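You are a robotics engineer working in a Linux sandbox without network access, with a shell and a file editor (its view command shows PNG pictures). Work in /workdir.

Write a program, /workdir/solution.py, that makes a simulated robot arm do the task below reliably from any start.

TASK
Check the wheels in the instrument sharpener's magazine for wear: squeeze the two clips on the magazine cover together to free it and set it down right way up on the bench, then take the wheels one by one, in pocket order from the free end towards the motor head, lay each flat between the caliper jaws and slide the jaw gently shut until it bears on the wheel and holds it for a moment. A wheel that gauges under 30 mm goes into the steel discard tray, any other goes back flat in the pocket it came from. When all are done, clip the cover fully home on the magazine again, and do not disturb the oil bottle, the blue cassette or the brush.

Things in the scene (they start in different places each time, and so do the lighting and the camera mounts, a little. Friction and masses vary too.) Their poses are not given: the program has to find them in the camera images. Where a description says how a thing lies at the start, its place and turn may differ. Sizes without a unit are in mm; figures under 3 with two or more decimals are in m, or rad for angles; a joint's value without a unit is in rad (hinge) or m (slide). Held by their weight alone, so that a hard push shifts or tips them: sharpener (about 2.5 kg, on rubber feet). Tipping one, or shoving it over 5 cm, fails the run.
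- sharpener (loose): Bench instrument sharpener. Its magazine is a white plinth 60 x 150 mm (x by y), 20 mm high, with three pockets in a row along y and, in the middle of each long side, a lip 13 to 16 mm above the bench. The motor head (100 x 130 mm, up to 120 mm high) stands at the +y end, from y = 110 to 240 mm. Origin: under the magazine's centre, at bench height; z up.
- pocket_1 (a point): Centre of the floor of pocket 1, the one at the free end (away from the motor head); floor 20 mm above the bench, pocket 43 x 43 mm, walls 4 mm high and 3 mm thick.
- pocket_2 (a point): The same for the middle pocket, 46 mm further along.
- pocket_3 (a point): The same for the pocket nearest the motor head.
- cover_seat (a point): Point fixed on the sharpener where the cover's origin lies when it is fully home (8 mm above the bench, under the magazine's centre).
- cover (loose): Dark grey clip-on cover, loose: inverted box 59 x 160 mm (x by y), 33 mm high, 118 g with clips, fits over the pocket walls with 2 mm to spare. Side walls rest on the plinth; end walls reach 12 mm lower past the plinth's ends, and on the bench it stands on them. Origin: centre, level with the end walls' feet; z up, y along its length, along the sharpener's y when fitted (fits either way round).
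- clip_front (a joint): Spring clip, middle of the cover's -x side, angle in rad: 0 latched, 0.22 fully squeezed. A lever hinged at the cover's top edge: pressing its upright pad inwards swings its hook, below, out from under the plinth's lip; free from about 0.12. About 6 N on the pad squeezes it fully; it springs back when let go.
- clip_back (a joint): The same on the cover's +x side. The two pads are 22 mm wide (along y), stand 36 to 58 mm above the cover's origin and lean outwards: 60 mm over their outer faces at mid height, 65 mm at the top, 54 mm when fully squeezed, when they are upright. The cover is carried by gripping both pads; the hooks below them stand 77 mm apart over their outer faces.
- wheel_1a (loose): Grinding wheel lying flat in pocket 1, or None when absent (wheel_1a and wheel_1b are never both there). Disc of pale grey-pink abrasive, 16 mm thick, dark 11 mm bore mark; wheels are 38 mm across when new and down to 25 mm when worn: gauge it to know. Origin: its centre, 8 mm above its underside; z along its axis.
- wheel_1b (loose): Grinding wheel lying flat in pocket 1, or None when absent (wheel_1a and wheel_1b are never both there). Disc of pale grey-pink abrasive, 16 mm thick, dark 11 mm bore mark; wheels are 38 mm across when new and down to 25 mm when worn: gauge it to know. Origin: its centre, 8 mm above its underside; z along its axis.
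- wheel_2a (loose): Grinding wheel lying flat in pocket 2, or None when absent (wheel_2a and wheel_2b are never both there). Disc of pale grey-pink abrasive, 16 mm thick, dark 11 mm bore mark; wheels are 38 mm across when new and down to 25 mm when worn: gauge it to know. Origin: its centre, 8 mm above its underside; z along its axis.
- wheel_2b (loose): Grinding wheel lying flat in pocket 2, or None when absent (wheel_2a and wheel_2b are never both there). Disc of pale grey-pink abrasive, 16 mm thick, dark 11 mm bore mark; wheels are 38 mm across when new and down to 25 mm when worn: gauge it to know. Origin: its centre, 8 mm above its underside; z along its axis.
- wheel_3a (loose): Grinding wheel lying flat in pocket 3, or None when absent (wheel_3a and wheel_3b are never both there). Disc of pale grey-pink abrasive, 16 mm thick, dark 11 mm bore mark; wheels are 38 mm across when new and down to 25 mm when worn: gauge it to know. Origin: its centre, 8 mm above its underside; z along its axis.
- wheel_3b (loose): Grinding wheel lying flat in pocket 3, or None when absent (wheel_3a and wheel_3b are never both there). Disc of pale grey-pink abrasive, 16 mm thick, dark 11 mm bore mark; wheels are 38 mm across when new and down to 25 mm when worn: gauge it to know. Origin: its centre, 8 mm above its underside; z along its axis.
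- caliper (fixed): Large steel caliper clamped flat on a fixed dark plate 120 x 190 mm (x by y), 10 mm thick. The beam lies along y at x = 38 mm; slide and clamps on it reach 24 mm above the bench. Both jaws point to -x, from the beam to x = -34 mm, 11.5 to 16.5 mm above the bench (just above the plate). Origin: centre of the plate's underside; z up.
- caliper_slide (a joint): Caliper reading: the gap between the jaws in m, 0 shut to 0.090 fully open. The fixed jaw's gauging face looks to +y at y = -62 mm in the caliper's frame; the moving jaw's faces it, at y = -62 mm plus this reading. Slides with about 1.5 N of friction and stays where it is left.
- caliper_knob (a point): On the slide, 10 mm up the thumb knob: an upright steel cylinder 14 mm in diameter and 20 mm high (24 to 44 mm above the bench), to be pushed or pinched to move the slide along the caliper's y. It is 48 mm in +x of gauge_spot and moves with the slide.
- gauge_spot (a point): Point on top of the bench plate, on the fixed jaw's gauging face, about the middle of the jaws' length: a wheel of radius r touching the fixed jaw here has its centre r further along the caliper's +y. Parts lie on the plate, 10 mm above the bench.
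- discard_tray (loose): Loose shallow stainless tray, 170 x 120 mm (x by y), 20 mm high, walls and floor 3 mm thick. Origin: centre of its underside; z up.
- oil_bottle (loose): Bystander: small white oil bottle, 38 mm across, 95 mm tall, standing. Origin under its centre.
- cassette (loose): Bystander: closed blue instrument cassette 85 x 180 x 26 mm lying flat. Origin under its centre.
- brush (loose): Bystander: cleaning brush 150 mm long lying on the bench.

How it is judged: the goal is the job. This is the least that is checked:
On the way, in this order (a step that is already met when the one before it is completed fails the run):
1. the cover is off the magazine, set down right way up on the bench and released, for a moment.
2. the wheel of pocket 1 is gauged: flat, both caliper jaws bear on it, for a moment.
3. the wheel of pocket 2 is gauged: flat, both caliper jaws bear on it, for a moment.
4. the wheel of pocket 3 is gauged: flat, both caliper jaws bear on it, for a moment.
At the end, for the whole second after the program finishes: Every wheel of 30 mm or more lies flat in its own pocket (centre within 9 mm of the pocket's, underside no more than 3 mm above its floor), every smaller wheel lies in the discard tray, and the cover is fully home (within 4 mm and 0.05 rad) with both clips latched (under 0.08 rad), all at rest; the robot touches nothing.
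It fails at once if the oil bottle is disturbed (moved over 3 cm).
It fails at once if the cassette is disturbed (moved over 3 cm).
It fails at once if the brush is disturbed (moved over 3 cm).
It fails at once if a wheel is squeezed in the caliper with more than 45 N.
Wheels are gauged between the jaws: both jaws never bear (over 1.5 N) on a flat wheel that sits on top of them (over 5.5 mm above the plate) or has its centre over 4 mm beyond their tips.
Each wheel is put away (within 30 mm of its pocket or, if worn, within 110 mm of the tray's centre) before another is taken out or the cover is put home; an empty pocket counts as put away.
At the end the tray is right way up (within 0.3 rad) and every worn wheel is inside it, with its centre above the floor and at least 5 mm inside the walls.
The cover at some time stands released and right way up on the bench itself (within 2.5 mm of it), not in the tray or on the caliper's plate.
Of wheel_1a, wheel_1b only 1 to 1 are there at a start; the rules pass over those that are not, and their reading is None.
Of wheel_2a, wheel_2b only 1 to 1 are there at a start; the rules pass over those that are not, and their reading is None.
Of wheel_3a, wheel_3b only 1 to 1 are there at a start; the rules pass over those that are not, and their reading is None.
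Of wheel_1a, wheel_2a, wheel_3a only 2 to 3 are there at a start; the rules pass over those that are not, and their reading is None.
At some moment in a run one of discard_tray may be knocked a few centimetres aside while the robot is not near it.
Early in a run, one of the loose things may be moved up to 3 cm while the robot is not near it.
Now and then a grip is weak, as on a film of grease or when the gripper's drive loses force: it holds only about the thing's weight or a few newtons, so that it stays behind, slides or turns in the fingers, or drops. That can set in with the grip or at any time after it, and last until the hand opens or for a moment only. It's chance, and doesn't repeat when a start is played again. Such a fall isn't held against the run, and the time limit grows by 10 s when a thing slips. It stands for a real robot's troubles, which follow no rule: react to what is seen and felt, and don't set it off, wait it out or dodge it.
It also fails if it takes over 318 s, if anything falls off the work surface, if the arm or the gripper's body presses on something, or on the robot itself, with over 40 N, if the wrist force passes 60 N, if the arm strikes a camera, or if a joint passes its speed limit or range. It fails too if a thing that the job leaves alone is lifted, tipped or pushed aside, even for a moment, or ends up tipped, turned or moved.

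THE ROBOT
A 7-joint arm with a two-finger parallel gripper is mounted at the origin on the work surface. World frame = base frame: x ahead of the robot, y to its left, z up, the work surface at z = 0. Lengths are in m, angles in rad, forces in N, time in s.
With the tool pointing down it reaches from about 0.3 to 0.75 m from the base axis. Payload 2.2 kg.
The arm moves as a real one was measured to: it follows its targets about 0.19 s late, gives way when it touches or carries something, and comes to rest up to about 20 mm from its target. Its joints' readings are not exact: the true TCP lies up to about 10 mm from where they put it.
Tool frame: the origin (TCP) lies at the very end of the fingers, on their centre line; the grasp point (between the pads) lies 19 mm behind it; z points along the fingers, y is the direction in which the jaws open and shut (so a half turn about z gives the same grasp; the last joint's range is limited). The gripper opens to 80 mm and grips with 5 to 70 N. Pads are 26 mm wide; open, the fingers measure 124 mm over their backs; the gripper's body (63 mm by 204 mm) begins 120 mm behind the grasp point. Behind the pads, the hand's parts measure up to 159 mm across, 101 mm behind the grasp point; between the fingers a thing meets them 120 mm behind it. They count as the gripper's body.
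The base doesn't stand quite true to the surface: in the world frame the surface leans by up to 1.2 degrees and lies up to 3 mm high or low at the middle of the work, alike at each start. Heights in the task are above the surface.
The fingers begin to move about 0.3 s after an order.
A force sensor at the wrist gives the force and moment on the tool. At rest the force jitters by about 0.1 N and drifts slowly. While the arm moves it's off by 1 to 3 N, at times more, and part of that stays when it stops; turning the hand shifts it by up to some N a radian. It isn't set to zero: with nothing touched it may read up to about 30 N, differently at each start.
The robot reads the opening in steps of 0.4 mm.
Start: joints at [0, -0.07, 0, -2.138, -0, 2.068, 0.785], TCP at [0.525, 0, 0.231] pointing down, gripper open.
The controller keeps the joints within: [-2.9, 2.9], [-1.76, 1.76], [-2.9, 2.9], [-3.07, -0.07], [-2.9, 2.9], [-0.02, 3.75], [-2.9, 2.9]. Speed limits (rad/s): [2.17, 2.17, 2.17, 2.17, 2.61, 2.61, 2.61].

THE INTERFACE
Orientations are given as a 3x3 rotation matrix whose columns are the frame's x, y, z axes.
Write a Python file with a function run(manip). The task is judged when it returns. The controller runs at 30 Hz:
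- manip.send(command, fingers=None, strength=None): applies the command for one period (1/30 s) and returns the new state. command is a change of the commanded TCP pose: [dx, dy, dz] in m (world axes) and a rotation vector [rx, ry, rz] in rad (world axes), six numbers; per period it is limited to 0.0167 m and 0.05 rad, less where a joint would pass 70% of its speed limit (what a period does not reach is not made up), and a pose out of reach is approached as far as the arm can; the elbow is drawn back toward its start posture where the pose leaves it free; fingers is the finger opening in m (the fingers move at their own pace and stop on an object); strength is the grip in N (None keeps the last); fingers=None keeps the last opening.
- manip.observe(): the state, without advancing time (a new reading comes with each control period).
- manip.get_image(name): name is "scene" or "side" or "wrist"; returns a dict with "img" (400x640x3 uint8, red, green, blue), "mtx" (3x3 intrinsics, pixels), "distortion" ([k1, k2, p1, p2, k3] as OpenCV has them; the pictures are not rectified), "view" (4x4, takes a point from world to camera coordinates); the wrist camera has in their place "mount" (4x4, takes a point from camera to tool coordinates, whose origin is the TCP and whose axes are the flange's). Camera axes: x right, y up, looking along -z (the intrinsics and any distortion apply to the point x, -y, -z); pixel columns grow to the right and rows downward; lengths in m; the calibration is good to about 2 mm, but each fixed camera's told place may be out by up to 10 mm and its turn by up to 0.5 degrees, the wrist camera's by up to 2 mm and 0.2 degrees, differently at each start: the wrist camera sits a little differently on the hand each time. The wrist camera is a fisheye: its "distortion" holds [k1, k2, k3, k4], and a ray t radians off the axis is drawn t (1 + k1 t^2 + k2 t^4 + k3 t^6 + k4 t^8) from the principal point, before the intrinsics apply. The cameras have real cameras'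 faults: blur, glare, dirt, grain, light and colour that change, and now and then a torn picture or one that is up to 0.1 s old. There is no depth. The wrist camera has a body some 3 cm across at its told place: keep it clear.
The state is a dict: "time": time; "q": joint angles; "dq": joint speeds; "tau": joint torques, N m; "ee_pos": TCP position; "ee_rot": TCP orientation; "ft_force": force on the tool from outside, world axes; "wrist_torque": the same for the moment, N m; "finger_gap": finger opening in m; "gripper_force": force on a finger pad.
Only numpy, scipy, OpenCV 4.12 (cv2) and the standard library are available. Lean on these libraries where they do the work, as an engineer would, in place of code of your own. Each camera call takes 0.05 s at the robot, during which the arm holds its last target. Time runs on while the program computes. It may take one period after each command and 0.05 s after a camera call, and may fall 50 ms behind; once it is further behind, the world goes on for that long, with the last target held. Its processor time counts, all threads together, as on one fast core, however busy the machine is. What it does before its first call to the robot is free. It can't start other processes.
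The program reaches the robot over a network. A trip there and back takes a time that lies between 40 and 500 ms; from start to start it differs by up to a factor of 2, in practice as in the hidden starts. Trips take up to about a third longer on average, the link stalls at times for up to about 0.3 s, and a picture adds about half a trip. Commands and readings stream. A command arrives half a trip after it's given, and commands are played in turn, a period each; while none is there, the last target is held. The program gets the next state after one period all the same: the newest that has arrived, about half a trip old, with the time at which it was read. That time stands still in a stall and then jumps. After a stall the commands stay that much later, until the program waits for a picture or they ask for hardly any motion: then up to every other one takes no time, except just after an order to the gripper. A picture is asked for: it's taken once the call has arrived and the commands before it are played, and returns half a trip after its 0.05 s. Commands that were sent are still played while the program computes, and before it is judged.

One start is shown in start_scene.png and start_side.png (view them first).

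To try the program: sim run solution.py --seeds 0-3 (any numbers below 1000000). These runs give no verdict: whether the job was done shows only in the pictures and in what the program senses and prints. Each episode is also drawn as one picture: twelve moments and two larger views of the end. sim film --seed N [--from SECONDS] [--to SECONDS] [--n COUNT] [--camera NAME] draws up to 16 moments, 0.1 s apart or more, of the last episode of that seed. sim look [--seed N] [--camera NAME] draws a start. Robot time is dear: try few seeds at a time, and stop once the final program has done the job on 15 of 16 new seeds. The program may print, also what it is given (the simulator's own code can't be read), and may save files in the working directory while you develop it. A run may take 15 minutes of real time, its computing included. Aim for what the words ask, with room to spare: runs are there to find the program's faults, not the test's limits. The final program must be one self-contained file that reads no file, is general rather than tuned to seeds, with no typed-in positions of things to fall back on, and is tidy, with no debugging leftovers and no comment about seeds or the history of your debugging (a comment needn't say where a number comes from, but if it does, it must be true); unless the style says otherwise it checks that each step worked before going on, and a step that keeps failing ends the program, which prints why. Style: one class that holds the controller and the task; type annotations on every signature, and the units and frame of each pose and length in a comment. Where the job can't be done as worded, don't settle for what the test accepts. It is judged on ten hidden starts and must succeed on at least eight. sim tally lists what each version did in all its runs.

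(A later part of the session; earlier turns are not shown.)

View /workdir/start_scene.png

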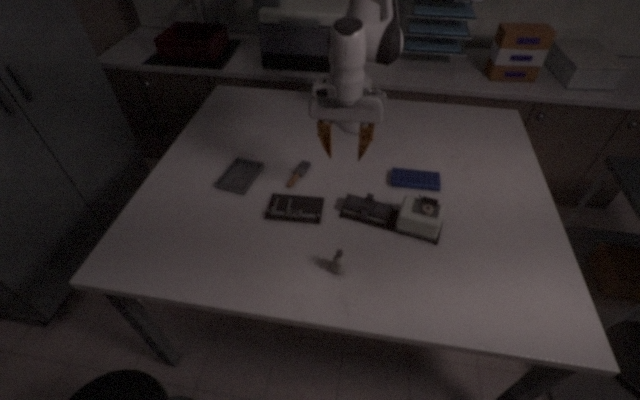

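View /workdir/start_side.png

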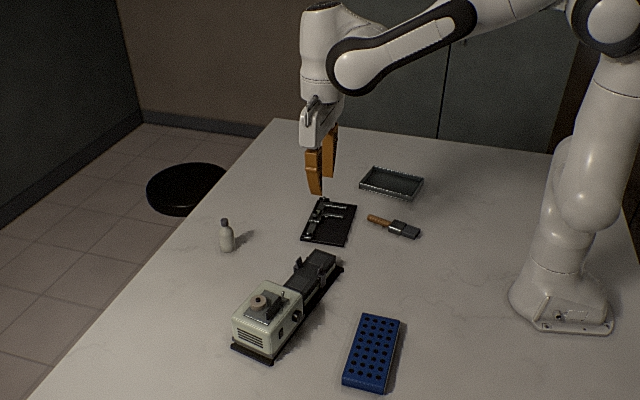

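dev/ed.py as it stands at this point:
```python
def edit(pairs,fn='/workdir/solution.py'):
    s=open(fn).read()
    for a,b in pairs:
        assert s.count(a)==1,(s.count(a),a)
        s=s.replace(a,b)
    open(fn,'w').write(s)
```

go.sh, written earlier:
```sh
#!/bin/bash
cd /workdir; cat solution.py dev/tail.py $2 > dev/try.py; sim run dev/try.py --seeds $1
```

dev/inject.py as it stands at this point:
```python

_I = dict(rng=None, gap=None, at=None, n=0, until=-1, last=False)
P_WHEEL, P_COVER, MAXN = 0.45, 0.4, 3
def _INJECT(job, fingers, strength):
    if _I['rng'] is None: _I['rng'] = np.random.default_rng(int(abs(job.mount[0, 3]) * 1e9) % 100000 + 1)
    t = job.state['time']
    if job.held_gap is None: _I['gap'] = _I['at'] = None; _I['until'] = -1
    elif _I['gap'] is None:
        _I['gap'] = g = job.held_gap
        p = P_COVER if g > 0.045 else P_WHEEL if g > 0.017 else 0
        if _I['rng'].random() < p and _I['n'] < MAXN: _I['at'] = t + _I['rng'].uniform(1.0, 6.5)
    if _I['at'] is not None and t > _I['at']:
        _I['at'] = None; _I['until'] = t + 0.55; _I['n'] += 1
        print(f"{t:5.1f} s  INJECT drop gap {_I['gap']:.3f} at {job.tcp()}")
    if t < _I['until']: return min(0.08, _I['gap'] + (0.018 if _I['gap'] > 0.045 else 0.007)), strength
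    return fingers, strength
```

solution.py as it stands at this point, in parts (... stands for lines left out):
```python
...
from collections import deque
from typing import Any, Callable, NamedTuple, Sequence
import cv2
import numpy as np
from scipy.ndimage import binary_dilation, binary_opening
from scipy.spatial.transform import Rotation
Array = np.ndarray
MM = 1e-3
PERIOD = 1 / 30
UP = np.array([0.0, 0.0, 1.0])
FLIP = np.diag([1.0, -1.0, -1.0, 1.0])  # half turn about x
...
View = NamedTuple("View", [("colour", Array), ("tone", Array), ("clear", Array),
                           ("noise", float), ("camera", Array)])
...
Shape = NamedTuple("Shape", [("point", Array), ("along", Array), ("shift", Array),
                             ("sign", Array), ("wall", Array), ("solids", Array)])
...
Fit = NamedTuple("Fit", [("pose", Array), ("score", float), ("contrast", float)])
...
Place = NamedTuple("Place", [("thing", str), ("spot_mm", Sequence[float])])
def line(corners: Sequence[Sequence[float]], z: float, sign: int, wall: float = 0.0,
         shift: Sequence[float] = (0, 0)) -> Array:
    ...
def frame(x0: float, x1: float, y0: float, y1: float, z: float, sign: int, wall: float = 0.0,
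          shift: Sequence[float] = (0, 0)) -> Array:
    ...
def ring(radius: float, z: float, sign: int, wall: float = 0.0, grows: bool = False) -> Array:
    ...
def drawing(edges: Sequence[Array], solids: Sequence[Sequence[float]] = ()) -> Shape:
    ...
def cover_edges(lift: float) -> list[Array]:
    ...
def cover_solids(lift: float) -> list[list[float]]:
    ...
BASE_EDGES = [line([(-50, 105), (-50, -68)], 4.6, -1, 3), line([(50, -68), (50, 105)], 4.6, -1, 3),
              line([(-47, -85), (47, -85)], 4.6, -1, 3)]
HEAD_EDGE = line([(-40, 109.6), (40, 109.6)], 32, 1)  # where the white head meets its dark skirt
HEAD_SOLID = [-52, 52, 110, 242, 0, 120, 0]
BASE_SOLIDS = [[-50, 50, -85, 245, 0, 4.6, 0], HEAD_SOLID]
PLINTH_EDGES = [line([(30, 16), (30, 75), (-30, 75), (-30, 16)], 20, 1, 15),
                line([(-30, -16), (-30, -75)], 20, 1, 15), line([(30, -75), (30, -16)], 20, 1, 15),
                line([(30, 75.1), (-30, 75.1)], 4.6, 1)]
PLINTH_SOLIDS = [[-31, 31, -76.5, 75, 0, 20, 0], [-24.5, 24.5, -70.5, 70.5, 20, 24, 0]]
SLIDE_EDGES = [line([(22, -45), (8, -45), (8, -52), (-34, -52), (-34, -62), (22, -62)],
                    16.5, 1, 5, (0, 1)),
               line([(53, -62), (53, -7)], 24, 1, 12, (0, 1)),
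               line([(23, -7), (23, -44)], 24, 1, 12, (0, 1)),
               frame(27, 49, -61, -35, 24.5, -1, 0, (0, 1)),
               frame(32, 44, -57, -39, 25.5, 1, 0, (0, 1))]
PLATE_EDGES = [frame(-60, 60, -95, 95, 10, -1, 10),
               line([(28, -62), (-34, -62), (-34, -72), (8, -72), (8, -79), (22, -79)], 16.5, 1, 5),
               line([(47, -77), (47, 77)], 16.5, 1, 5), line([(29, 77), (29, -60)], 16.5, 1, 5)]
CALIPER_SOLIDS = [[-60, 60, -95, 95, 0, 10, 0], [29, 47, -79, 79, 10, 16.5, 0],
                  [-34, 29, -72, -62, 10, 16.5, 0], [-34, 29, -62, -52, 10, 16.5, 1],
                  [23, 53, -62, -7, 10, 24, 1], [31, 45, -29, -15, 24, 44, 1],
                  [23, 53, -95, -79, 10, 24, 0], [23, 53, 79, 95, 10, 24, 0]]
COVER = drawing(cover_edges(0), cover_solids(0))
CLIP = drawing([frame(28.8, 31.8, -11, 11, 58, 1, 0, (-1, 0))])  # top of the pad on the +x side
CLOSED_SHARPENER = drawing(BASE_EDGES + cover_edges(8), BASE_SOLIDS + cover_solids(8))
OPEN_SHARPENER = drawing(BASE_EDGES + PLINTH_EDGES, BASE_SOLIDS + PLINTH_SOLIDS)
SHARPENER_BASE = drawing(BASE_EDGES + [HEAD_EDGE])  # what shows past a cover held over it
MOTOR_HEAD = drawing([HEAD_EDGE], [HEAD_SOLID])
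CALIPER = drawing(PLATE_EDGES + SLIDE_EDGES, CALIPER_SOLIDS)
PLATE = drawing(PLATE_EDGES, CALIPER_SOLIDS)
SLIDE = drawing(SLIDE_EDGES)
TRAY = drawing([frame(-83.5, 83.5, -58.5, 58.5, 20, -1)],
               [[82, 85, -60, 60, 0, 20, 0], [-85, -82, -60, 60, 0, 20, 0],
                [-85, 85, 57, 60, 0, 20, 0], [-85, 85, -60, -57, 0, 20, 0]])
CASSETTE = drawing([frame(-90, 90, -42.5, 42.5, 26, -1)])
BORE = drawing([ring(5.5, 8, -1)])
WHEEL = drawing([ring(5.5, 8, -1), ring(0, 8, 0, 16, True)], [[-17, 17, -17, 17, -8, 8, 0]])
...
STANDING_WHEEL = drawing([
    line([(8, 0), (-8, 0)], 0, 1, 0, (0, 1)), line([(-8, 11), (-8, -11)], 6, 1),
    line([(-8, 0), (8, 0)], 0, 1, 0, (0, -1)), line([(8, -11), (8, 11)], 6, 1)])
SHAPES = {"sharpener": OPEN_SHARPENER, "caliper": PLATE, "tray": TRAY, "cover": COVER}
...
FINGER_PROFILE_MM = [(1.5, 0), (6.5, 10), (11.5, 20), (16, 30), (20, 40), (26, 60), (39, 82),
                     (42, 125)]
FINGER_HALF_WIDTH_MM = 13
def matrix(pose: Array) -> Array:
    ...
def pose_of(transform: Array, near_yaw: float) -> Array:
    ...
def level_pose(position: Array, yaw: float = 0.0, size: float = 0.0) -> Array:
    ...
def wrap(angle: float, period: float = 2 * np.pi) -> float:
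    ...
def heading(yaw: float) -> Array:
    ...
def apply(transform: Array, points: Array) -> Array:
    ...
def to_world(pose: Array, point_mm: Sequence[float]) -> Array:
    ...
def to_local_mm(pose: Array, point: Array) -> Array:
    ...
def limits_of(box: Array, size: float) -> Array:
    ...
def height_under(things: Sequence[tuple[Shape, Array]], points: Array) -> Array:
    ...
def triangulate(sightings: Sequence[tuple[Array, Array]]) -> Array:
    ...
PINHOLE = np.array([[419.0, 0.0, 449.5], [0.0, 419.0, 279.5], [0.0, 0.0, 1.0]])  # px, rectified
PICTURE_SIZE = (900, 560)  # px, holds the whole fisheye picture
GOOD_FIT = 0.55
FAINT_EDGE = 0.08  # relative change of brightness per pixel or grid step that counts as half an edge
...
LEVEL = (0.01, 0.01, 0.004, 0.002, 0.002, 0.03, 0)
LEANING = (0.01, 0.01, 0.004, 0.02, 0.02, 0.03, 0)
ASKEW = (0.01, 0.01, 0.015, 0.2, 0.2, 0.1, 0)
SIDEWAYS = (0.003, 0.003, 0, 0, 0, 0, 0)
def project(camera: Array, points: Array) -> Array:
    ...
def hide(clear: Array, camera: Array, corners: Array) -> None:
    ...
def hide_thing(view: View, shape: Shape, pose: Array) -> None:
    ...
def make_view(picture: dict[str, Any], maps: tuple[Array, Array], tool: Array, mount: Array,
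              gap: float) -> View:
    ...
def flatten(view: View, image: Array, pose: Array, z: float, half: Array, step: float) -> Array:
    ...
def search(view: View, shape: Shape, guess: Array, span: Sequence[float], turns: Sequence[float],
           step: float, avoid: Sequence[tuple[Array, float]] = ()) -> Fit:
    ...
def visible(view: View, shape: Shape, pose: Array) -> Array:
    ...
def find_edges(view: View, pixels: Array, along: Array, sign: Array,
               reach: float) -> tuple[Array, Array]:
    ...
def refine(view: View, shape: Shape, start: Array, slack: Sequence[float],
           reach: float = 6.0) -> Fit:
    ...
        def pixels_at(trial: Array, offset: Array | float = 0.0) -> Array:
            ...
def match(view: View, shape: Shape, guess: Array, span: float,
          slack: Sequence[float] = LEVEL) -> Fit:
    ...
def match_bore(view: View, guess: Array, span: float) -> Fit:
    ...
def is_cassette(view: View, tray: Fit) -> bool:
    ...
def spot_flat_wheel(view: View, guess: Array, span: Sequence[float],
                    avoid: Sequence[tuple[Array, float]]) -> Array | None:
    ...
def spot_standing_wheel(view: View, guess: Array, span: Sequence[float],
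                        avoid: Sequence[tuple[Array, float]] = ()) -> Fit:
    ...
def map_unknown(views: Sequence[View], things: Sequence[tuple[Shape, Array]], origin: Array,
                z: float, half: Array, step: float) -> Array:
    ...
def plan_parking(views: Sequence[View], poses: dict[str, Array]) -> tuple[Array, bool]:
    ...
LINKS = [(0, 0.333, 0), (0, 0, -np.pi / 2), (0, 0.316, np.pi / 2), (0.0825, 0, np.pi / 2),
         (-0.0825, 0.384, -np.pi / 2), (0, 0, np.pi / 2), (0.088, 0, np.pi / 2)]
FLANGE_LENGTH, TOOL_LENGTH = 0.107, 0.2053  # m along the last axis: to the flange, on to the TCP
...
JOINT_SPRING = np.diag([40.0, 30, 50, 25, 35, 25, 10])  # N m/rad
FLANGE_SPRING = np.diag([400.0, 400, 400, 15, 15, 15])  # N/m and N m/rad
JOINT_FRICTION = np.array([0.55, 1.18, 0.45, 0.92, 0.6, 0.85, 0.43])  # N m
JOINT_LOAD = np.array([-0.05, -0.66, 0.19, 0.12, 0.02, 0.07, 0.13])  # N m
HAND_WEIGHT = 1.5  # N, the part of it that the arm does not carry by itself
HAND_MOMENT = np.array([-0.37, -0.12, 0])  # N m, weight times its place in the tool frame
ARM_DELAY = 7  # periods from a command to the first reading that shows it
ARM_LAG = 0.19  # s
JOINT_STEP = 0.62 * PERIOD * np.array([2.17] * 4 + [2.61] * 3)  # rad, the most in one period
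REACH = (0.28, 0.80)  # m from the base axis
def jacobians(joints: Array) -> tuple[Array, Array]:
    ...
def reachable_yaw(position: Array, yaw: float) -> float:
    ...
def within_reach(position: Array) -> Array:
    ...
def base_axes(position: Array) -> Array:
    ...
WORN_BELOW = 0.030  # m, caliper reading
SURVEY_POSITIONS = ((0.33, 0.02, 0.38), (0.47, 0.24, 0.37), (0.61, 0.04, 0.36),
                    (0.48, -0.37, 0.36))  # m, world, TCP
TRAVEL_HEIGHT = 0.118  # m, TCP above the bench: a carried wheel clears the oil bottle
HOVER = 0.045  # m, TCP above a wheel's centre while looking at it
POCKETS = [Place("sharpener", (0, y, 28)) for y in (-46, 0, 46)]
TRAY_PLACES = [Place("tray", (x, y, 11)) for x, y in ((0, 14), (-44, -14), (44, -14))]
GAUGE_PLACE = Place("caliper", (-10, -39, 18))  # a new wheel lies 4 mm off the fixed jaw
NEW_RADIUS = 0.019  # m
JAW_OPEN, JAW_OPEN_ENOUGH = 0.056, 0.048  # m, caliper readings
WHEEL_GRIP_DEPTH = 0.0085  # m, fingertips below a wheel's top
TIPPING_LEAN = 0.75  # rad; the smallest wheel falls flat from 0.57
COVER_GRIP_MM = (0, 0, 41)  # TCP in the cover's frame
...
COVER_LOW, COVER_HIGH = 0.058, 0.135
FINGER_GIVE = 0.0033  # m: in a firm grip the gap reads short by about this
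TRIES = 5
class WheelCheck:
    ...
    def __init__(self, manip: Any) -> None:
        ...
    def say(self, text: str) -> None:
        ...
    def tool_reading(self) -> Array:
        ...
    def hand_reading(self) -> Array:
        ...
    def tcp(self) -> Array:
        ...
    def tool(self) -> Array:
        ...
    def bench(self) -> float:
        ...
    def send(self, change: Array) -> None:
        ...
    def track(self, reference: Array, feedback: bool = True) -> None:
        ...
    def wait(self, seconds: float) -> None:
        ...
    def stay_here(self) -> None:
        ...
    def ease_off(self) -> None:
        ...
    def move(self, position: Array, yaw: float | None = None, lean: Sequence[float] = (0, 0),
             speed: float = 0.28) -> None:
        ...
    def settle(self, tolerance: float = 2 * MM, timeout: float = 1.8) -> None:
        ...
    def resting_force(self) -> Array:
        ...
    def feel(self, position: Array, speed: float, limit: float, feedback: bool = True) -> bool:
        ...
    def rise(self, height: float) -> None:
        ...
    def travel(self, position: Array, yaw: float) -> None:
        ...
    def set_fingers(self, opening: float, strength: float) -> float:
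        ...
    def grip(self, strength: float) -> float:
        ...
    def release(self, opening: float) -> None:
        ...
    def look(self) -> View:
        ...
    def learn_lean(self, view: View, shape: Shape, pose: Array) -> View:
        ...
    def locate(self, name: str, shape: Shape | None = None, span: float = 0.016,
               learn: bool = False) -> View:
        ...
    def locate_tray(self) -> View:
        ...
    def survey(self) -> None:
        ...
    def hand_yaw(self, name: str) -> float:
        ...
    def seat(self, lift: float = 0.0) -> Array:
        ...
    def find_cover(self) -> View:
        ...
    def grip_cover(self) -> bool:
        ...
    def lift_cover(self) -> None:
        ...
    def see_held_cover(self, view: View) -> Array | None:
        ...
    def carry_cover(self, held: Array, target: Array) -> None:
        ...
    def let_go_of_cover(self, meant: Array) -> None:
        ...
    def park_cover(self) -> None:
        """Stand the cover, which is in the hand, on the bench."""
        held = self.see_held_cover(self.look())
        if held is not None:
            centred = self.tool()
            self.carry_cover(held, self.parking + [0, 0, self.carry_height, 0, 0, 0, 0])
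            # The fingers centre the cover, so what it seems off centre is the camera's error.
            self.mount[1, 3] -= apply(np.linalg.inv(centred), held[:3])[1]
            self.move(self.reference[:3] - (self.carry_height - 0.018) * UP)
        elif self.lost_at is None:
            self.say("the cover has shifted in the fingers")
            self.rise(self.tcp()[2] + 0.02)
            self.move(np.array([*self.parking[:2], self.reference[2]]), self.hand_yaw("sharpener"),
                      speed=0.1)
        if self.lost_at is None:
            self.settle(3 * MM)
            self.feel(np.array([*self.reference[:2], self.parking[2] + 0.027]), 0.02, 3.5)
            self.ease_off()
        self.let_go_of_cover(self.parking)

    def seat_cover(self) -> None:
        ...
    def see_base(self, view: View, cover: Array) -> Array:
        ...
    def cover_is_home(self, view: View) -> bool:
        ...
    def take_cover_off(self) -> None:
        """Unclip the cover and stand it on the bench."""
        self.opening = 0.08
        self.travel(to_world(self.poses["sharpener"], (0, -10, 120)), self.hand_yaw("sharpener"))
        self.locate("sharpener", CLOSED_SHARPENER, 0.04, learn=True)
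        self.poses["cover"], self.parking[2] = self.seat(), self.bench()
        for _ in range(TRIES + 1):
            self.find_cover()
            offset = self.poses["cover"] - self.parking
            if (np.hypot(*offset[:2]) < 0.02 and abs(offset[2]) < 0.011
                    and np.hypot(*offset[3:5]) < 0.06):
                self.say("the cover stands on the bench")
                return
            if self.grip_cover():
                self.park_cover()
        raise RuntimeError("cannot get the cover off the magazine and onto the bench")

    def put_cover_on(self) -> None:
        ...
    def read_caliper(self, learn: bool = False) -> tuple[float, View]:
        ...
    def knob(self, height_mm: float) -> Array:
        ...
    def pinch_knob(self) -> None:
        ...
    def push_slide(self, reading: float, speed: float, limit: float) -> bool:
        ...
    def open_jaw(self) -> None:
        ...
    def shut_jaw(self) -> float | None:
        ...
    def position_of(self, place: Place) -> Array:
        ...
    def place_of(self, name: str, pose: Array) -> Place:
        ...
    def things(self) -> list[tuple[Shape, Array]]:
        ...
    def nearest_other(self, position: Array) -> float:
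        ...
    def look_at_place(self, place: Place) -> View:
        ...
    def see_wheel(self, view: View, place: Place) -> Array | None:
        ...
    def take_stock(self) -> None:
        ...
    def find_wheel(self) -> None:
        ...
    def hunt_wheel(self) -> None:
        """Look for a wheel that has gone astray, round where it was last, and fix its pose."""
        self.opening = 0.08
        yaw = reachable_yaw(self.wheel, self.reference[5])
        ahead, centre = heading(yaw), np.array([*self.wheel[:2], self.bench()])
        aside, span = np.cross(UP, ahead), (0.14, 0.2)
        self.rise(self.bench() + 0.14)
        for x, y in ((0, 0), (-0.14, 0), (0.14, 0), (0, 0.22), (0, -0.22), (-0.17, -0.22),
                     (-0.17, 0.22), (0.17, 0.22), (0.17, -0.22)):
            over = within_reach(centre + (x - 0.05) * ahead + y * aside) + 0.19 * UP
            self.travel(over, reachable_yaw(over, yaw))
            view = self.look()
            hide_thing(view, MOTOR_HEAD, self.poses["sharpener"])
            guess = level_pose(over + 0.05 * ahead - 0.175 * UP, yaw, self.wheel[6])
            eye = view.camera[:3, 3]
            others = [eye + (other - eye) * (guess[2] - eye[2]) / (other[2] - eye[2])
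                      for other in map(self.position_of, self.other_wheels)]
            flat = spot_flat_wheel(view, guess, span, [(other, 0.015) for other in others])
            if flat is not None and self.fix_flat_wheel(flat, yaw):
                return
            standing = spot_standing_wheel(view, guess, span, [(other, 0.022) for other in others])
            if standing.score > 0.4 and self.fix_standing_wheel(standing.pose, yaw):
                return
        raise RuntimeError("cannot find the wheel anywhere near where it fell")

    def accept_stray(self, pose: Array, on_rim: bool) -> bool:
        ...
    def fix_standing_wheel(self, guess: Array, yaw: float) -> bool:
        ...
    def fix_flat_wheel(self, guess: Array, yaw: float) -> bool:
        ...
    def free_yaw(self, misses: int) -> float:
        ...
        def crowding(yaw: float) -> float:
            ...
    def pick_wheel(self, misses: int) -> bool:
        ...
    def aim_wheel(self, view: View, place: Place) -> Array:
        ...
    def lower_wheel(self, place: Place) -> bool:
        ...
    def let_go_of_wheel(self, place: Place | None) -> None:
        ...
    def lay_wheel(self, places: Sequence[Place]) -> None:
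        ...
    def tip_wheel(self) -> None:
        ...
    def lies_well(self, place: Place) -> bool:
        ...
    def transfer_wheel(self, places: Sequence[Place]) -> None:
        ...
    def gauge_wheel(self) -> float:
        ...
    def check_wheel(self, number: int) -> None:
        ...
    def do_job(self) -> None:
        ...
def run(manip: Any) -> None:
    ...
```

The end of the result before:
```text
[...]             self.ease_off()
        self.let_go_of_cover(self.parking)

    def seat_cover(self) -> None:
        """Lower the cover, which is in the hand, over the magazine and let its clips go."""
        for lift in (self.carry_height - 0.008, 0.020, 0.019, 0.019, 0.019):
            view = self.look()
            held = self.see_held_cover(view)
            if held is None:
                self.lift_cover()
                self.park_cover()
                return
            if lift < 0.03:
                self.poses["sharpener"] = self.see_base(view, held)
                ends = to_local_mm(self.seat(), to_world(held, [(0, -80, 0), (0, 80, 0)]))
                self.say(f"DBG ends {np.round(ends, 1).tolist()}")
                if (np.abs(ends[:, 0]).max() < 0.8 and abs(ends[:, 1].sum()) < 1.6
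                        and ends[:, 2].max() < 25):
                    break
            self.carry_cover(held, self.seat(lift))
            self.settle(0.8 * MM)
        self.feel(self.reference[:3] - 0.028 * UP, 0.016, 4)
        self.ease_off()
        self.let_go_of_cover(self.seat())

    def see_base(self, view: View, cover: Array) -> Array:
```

```bash
cd /workdir/dev; python3 - <<'E'
from ed import edit
edit([('abs(offset[2]) < 0.011','abs(offset[2]) < 0.018'),
('self.carry_height - 0.018) * UP','self.carry_height - 0.02) * UP'),('self.parking[2] + 0.027]','self.parking[2] + 0.022]'),
('if standing.score > 0.4 and','if standing.score > 0.42 and')])
E
sed -i 's/P_WHEEL, P_COVER, MAXN = .*/P_WHEEL, P_COVER, MAXN = 0.6, 0.6, 3/; s/uniform(1.0, 6.5)/uniform(1.5, 5.5)/' inject.py; cd ..; time dev/go.sh 6-8 dev/inject.py
```

```text
seed 6: ran (51.78 s, 2.33 s of it while the program computed)
  peaks (forces smoothed over 0.04 s; joint_speed as a share of its limit): {'wrist_N': 7.43, 'joint_speed': 0.52}
  printed:
      9.9 s  caliper at [ 0.48 -0.06] m, turned 0.16 rad
      9.9 s  sharpener at [0.64  0.054] m, turned -0.08 rad
      9.9 s  tray at [ 0.594 -0.246] m, turned -1.17 rad
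     34.2 s  INJECT drop gap 0.051 at [0.637 0.066 0.179]
     37.8 s  the cover slipped out of the fingers
     50.1 s  stopped: cannot find the cover right way up
    log dev/logs/011_faa1.pkl
seed 7: stopped at 277.39 s: the program stopped with an error, or used up its computing time (277.39 s, 4.01 s of it while the program computed)
  peaks (forces smoothed over 0.04 s; joint_speed as a share of its limit): {'wrist_N': 8.08, 'joint_speed': 0.57}
  printed:
    Traceback (most recent call last):
      File "/workdir/dev/try.py", line 1512, in run
        _pk.dump(_LOG, open(fn, 'wb')); print('log', fn)
        ~~~~~~~~^^^^^^^^^^^^^^^^^^^^^^
    OSError: [Errno 27] File too large
     10.0 s  caliper at [ 0.469 -0.171] m, turned 0.16 rad
     10.0 s  sharpener at [0.665 0.079] m, turned -0.08 rad
     10.0 s  tray at [ 0.489 -0.406] m, turned -0.45 rad
     42.1 s  the cover stands on the bench
     54.3 s  INJECT drop gap 0.033 at [ 0.482 -0.196  0.083]
     56.8 s  the wheel slipped out of the fingers
     64.1 s  found the wheel flat at [ 0.503 -0.2    0.018] m
     71.5 s  INJECT drop gap 0.033 at [ 0.481 -0.195  0.061]
     73.6 s  the wheel slipped out of the fingers
     81.1 s  found the wheel flat at [ 0.461 -0.196  0.018] m
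    102.1 s  the jaws hold the wheel with 8.0 N at 36.3 mm
    121.9 s  wheel 1 gauged 36.3 mm and lies in the sharpener at [ -0.1 -46.4] mm
    146.8 s  the jaws hold the wheel with 8.0 N at 27.3 mm
    157.2 s  INJECT drop gap 0.024 at [ 0.476 -0.305  0.126]
    162.4 s  the wheel slipped out of the fingers
    170.6 s  found the wheel flat at [ 0.41  -0.38   0.011] m
    170.6 s  wheel 2 gauged 27.3 mm and lies in the tray at [-38.1 -13.4] mm
    197.4 s  the jaws hold the wheel with 7.8 N at 38.4 mm
    216.1 s  wheel 3 gauged 38.4 mm and lies in the sharpener at [-0.2 45.6] mm
    230.9 s  DBG ends [[0.3, -86.1, 125.6], [-1.3, 73.9, 125.6]]
    234.1 s  DBG ends [[1.6, -84.6, 18.8], [2.9, 75.4, 18.7]]
    234.9 s  DBG ends [[-0.1, -80.4, 18.4], [0.0, 79.6, 18.5]]
    247.8 s  DBG ends [[-1.2, -72.8, 126.2], [-2.8, 87.2, 126.1]]
    251.0 s  DBG ends [[0.5, -89.6, 18.7], [2.0, 70.4, 18.4]]
    251.9 s  DBG ends [[-0.5, -77.2, 18.5], [-0.9, 82.8, 19.0]]
    254.2 s  DBG ends [[-0.2, -79.1, 18.2], [-0.1, 80.9, 18.3]]
    268.5 s  DBG ends [[-1.4, -67.1, 126.3], [-2.7, 92.9, 126.1]]
    271.7 s  DBG ends [[0.9, -82.5, 18.9], [2.3, 77.5, 18.6]]
    272.5 s  DBG ends [[-0.2, -80.1, 17.8], [0.4, 79.9, 17.8]]
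    277.1 s  the cover is [ 0.4 -0.7 -0.3] mm from home, its clips are pressed in by [ 0.2 -0.3] mm
    277.1 s  done
seed 8: ran (165.83 s, 2.99 s of it while the program computed)
  peaks (forces smoothed over 0.04 s; joint_speed as a share of its limit): {'wrist_N': 8.03, 'joint_speed': 0.58}
  printed:
      9.6 s  caliper at [ 0.579 -0.186] m, turned -0.16 rad
      9.6 s  sharpener at [0.595 0.064] m, turned 0.16 rad
      9.6 s  tray at [ 0.594 -0.086] m, turned 1.55 rad
     25.4 s  INJECT drop gap 0.051 at [0.532 0.056 0.097]
     26.8 s  the cover slipped out of the fingers
     29.7 s  the cover stands on the bench
     43.9 s  INJECT drop gap 0.022 at [ 0.579 -0.201  0.119]
     45.6 s  the wheel slipped out of the fingers
     52.6 s  found the wheel flat at [ 0.583 -0.199  0.018] m
     73.5 s  the jaws hold the wheel with 7.8 N at 26.2 mm
     90.9 s  wheel 1 gauged 26.2 mm and lies in the tray at [-35.4 -16.2] mm
    103.0 s  INJECT drop gap 0.024 at [ 0.579 -0.14   0.117]
    105.3 s  the wheel slipped out of the fingers
    112.5 s  found the wheel flat at [ 0.563 -0.207  0.019] m
    138.0 s  the jaws hold the wheel with 7.3 N at 27.3 mm
    142.5 s  wheel 2 gauged 27.3 mm and lies in the tray at [-43.7   8.3] mm
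    142.5 s  pocket 3 is empty
    156.3 s  DBG ends [[-0.4, -79.0, 49.8], [-0.4, 81.0, 49.7]]
    158.7 s  DBG ends [[0.5, -78.6, 18.8], [0.9, 81.4, 19.9]]
    159.8 s  DBG ends [[-0.2, -79.4, 18.4], [-0.1, 80.6, 18.9]]
    164.1 s  the cover is [ 1.1 -1.4  0.4] mm from home, its clips are pressed in by [-0.1  0.1] mm
    164.1 s  done
    log dev/logs/012_23f1.pkl
seed 6 drawn, picture: /workdir/pics/film_16_6.png
seed 7 drawn, picture: /workdir/pics/film_16_7.png
seed 8 drawn, picture: /workdir/pics/film_16_8.png
3 run

real	3m45.245s
user	0m0.030s
sys	0m0.000s
```

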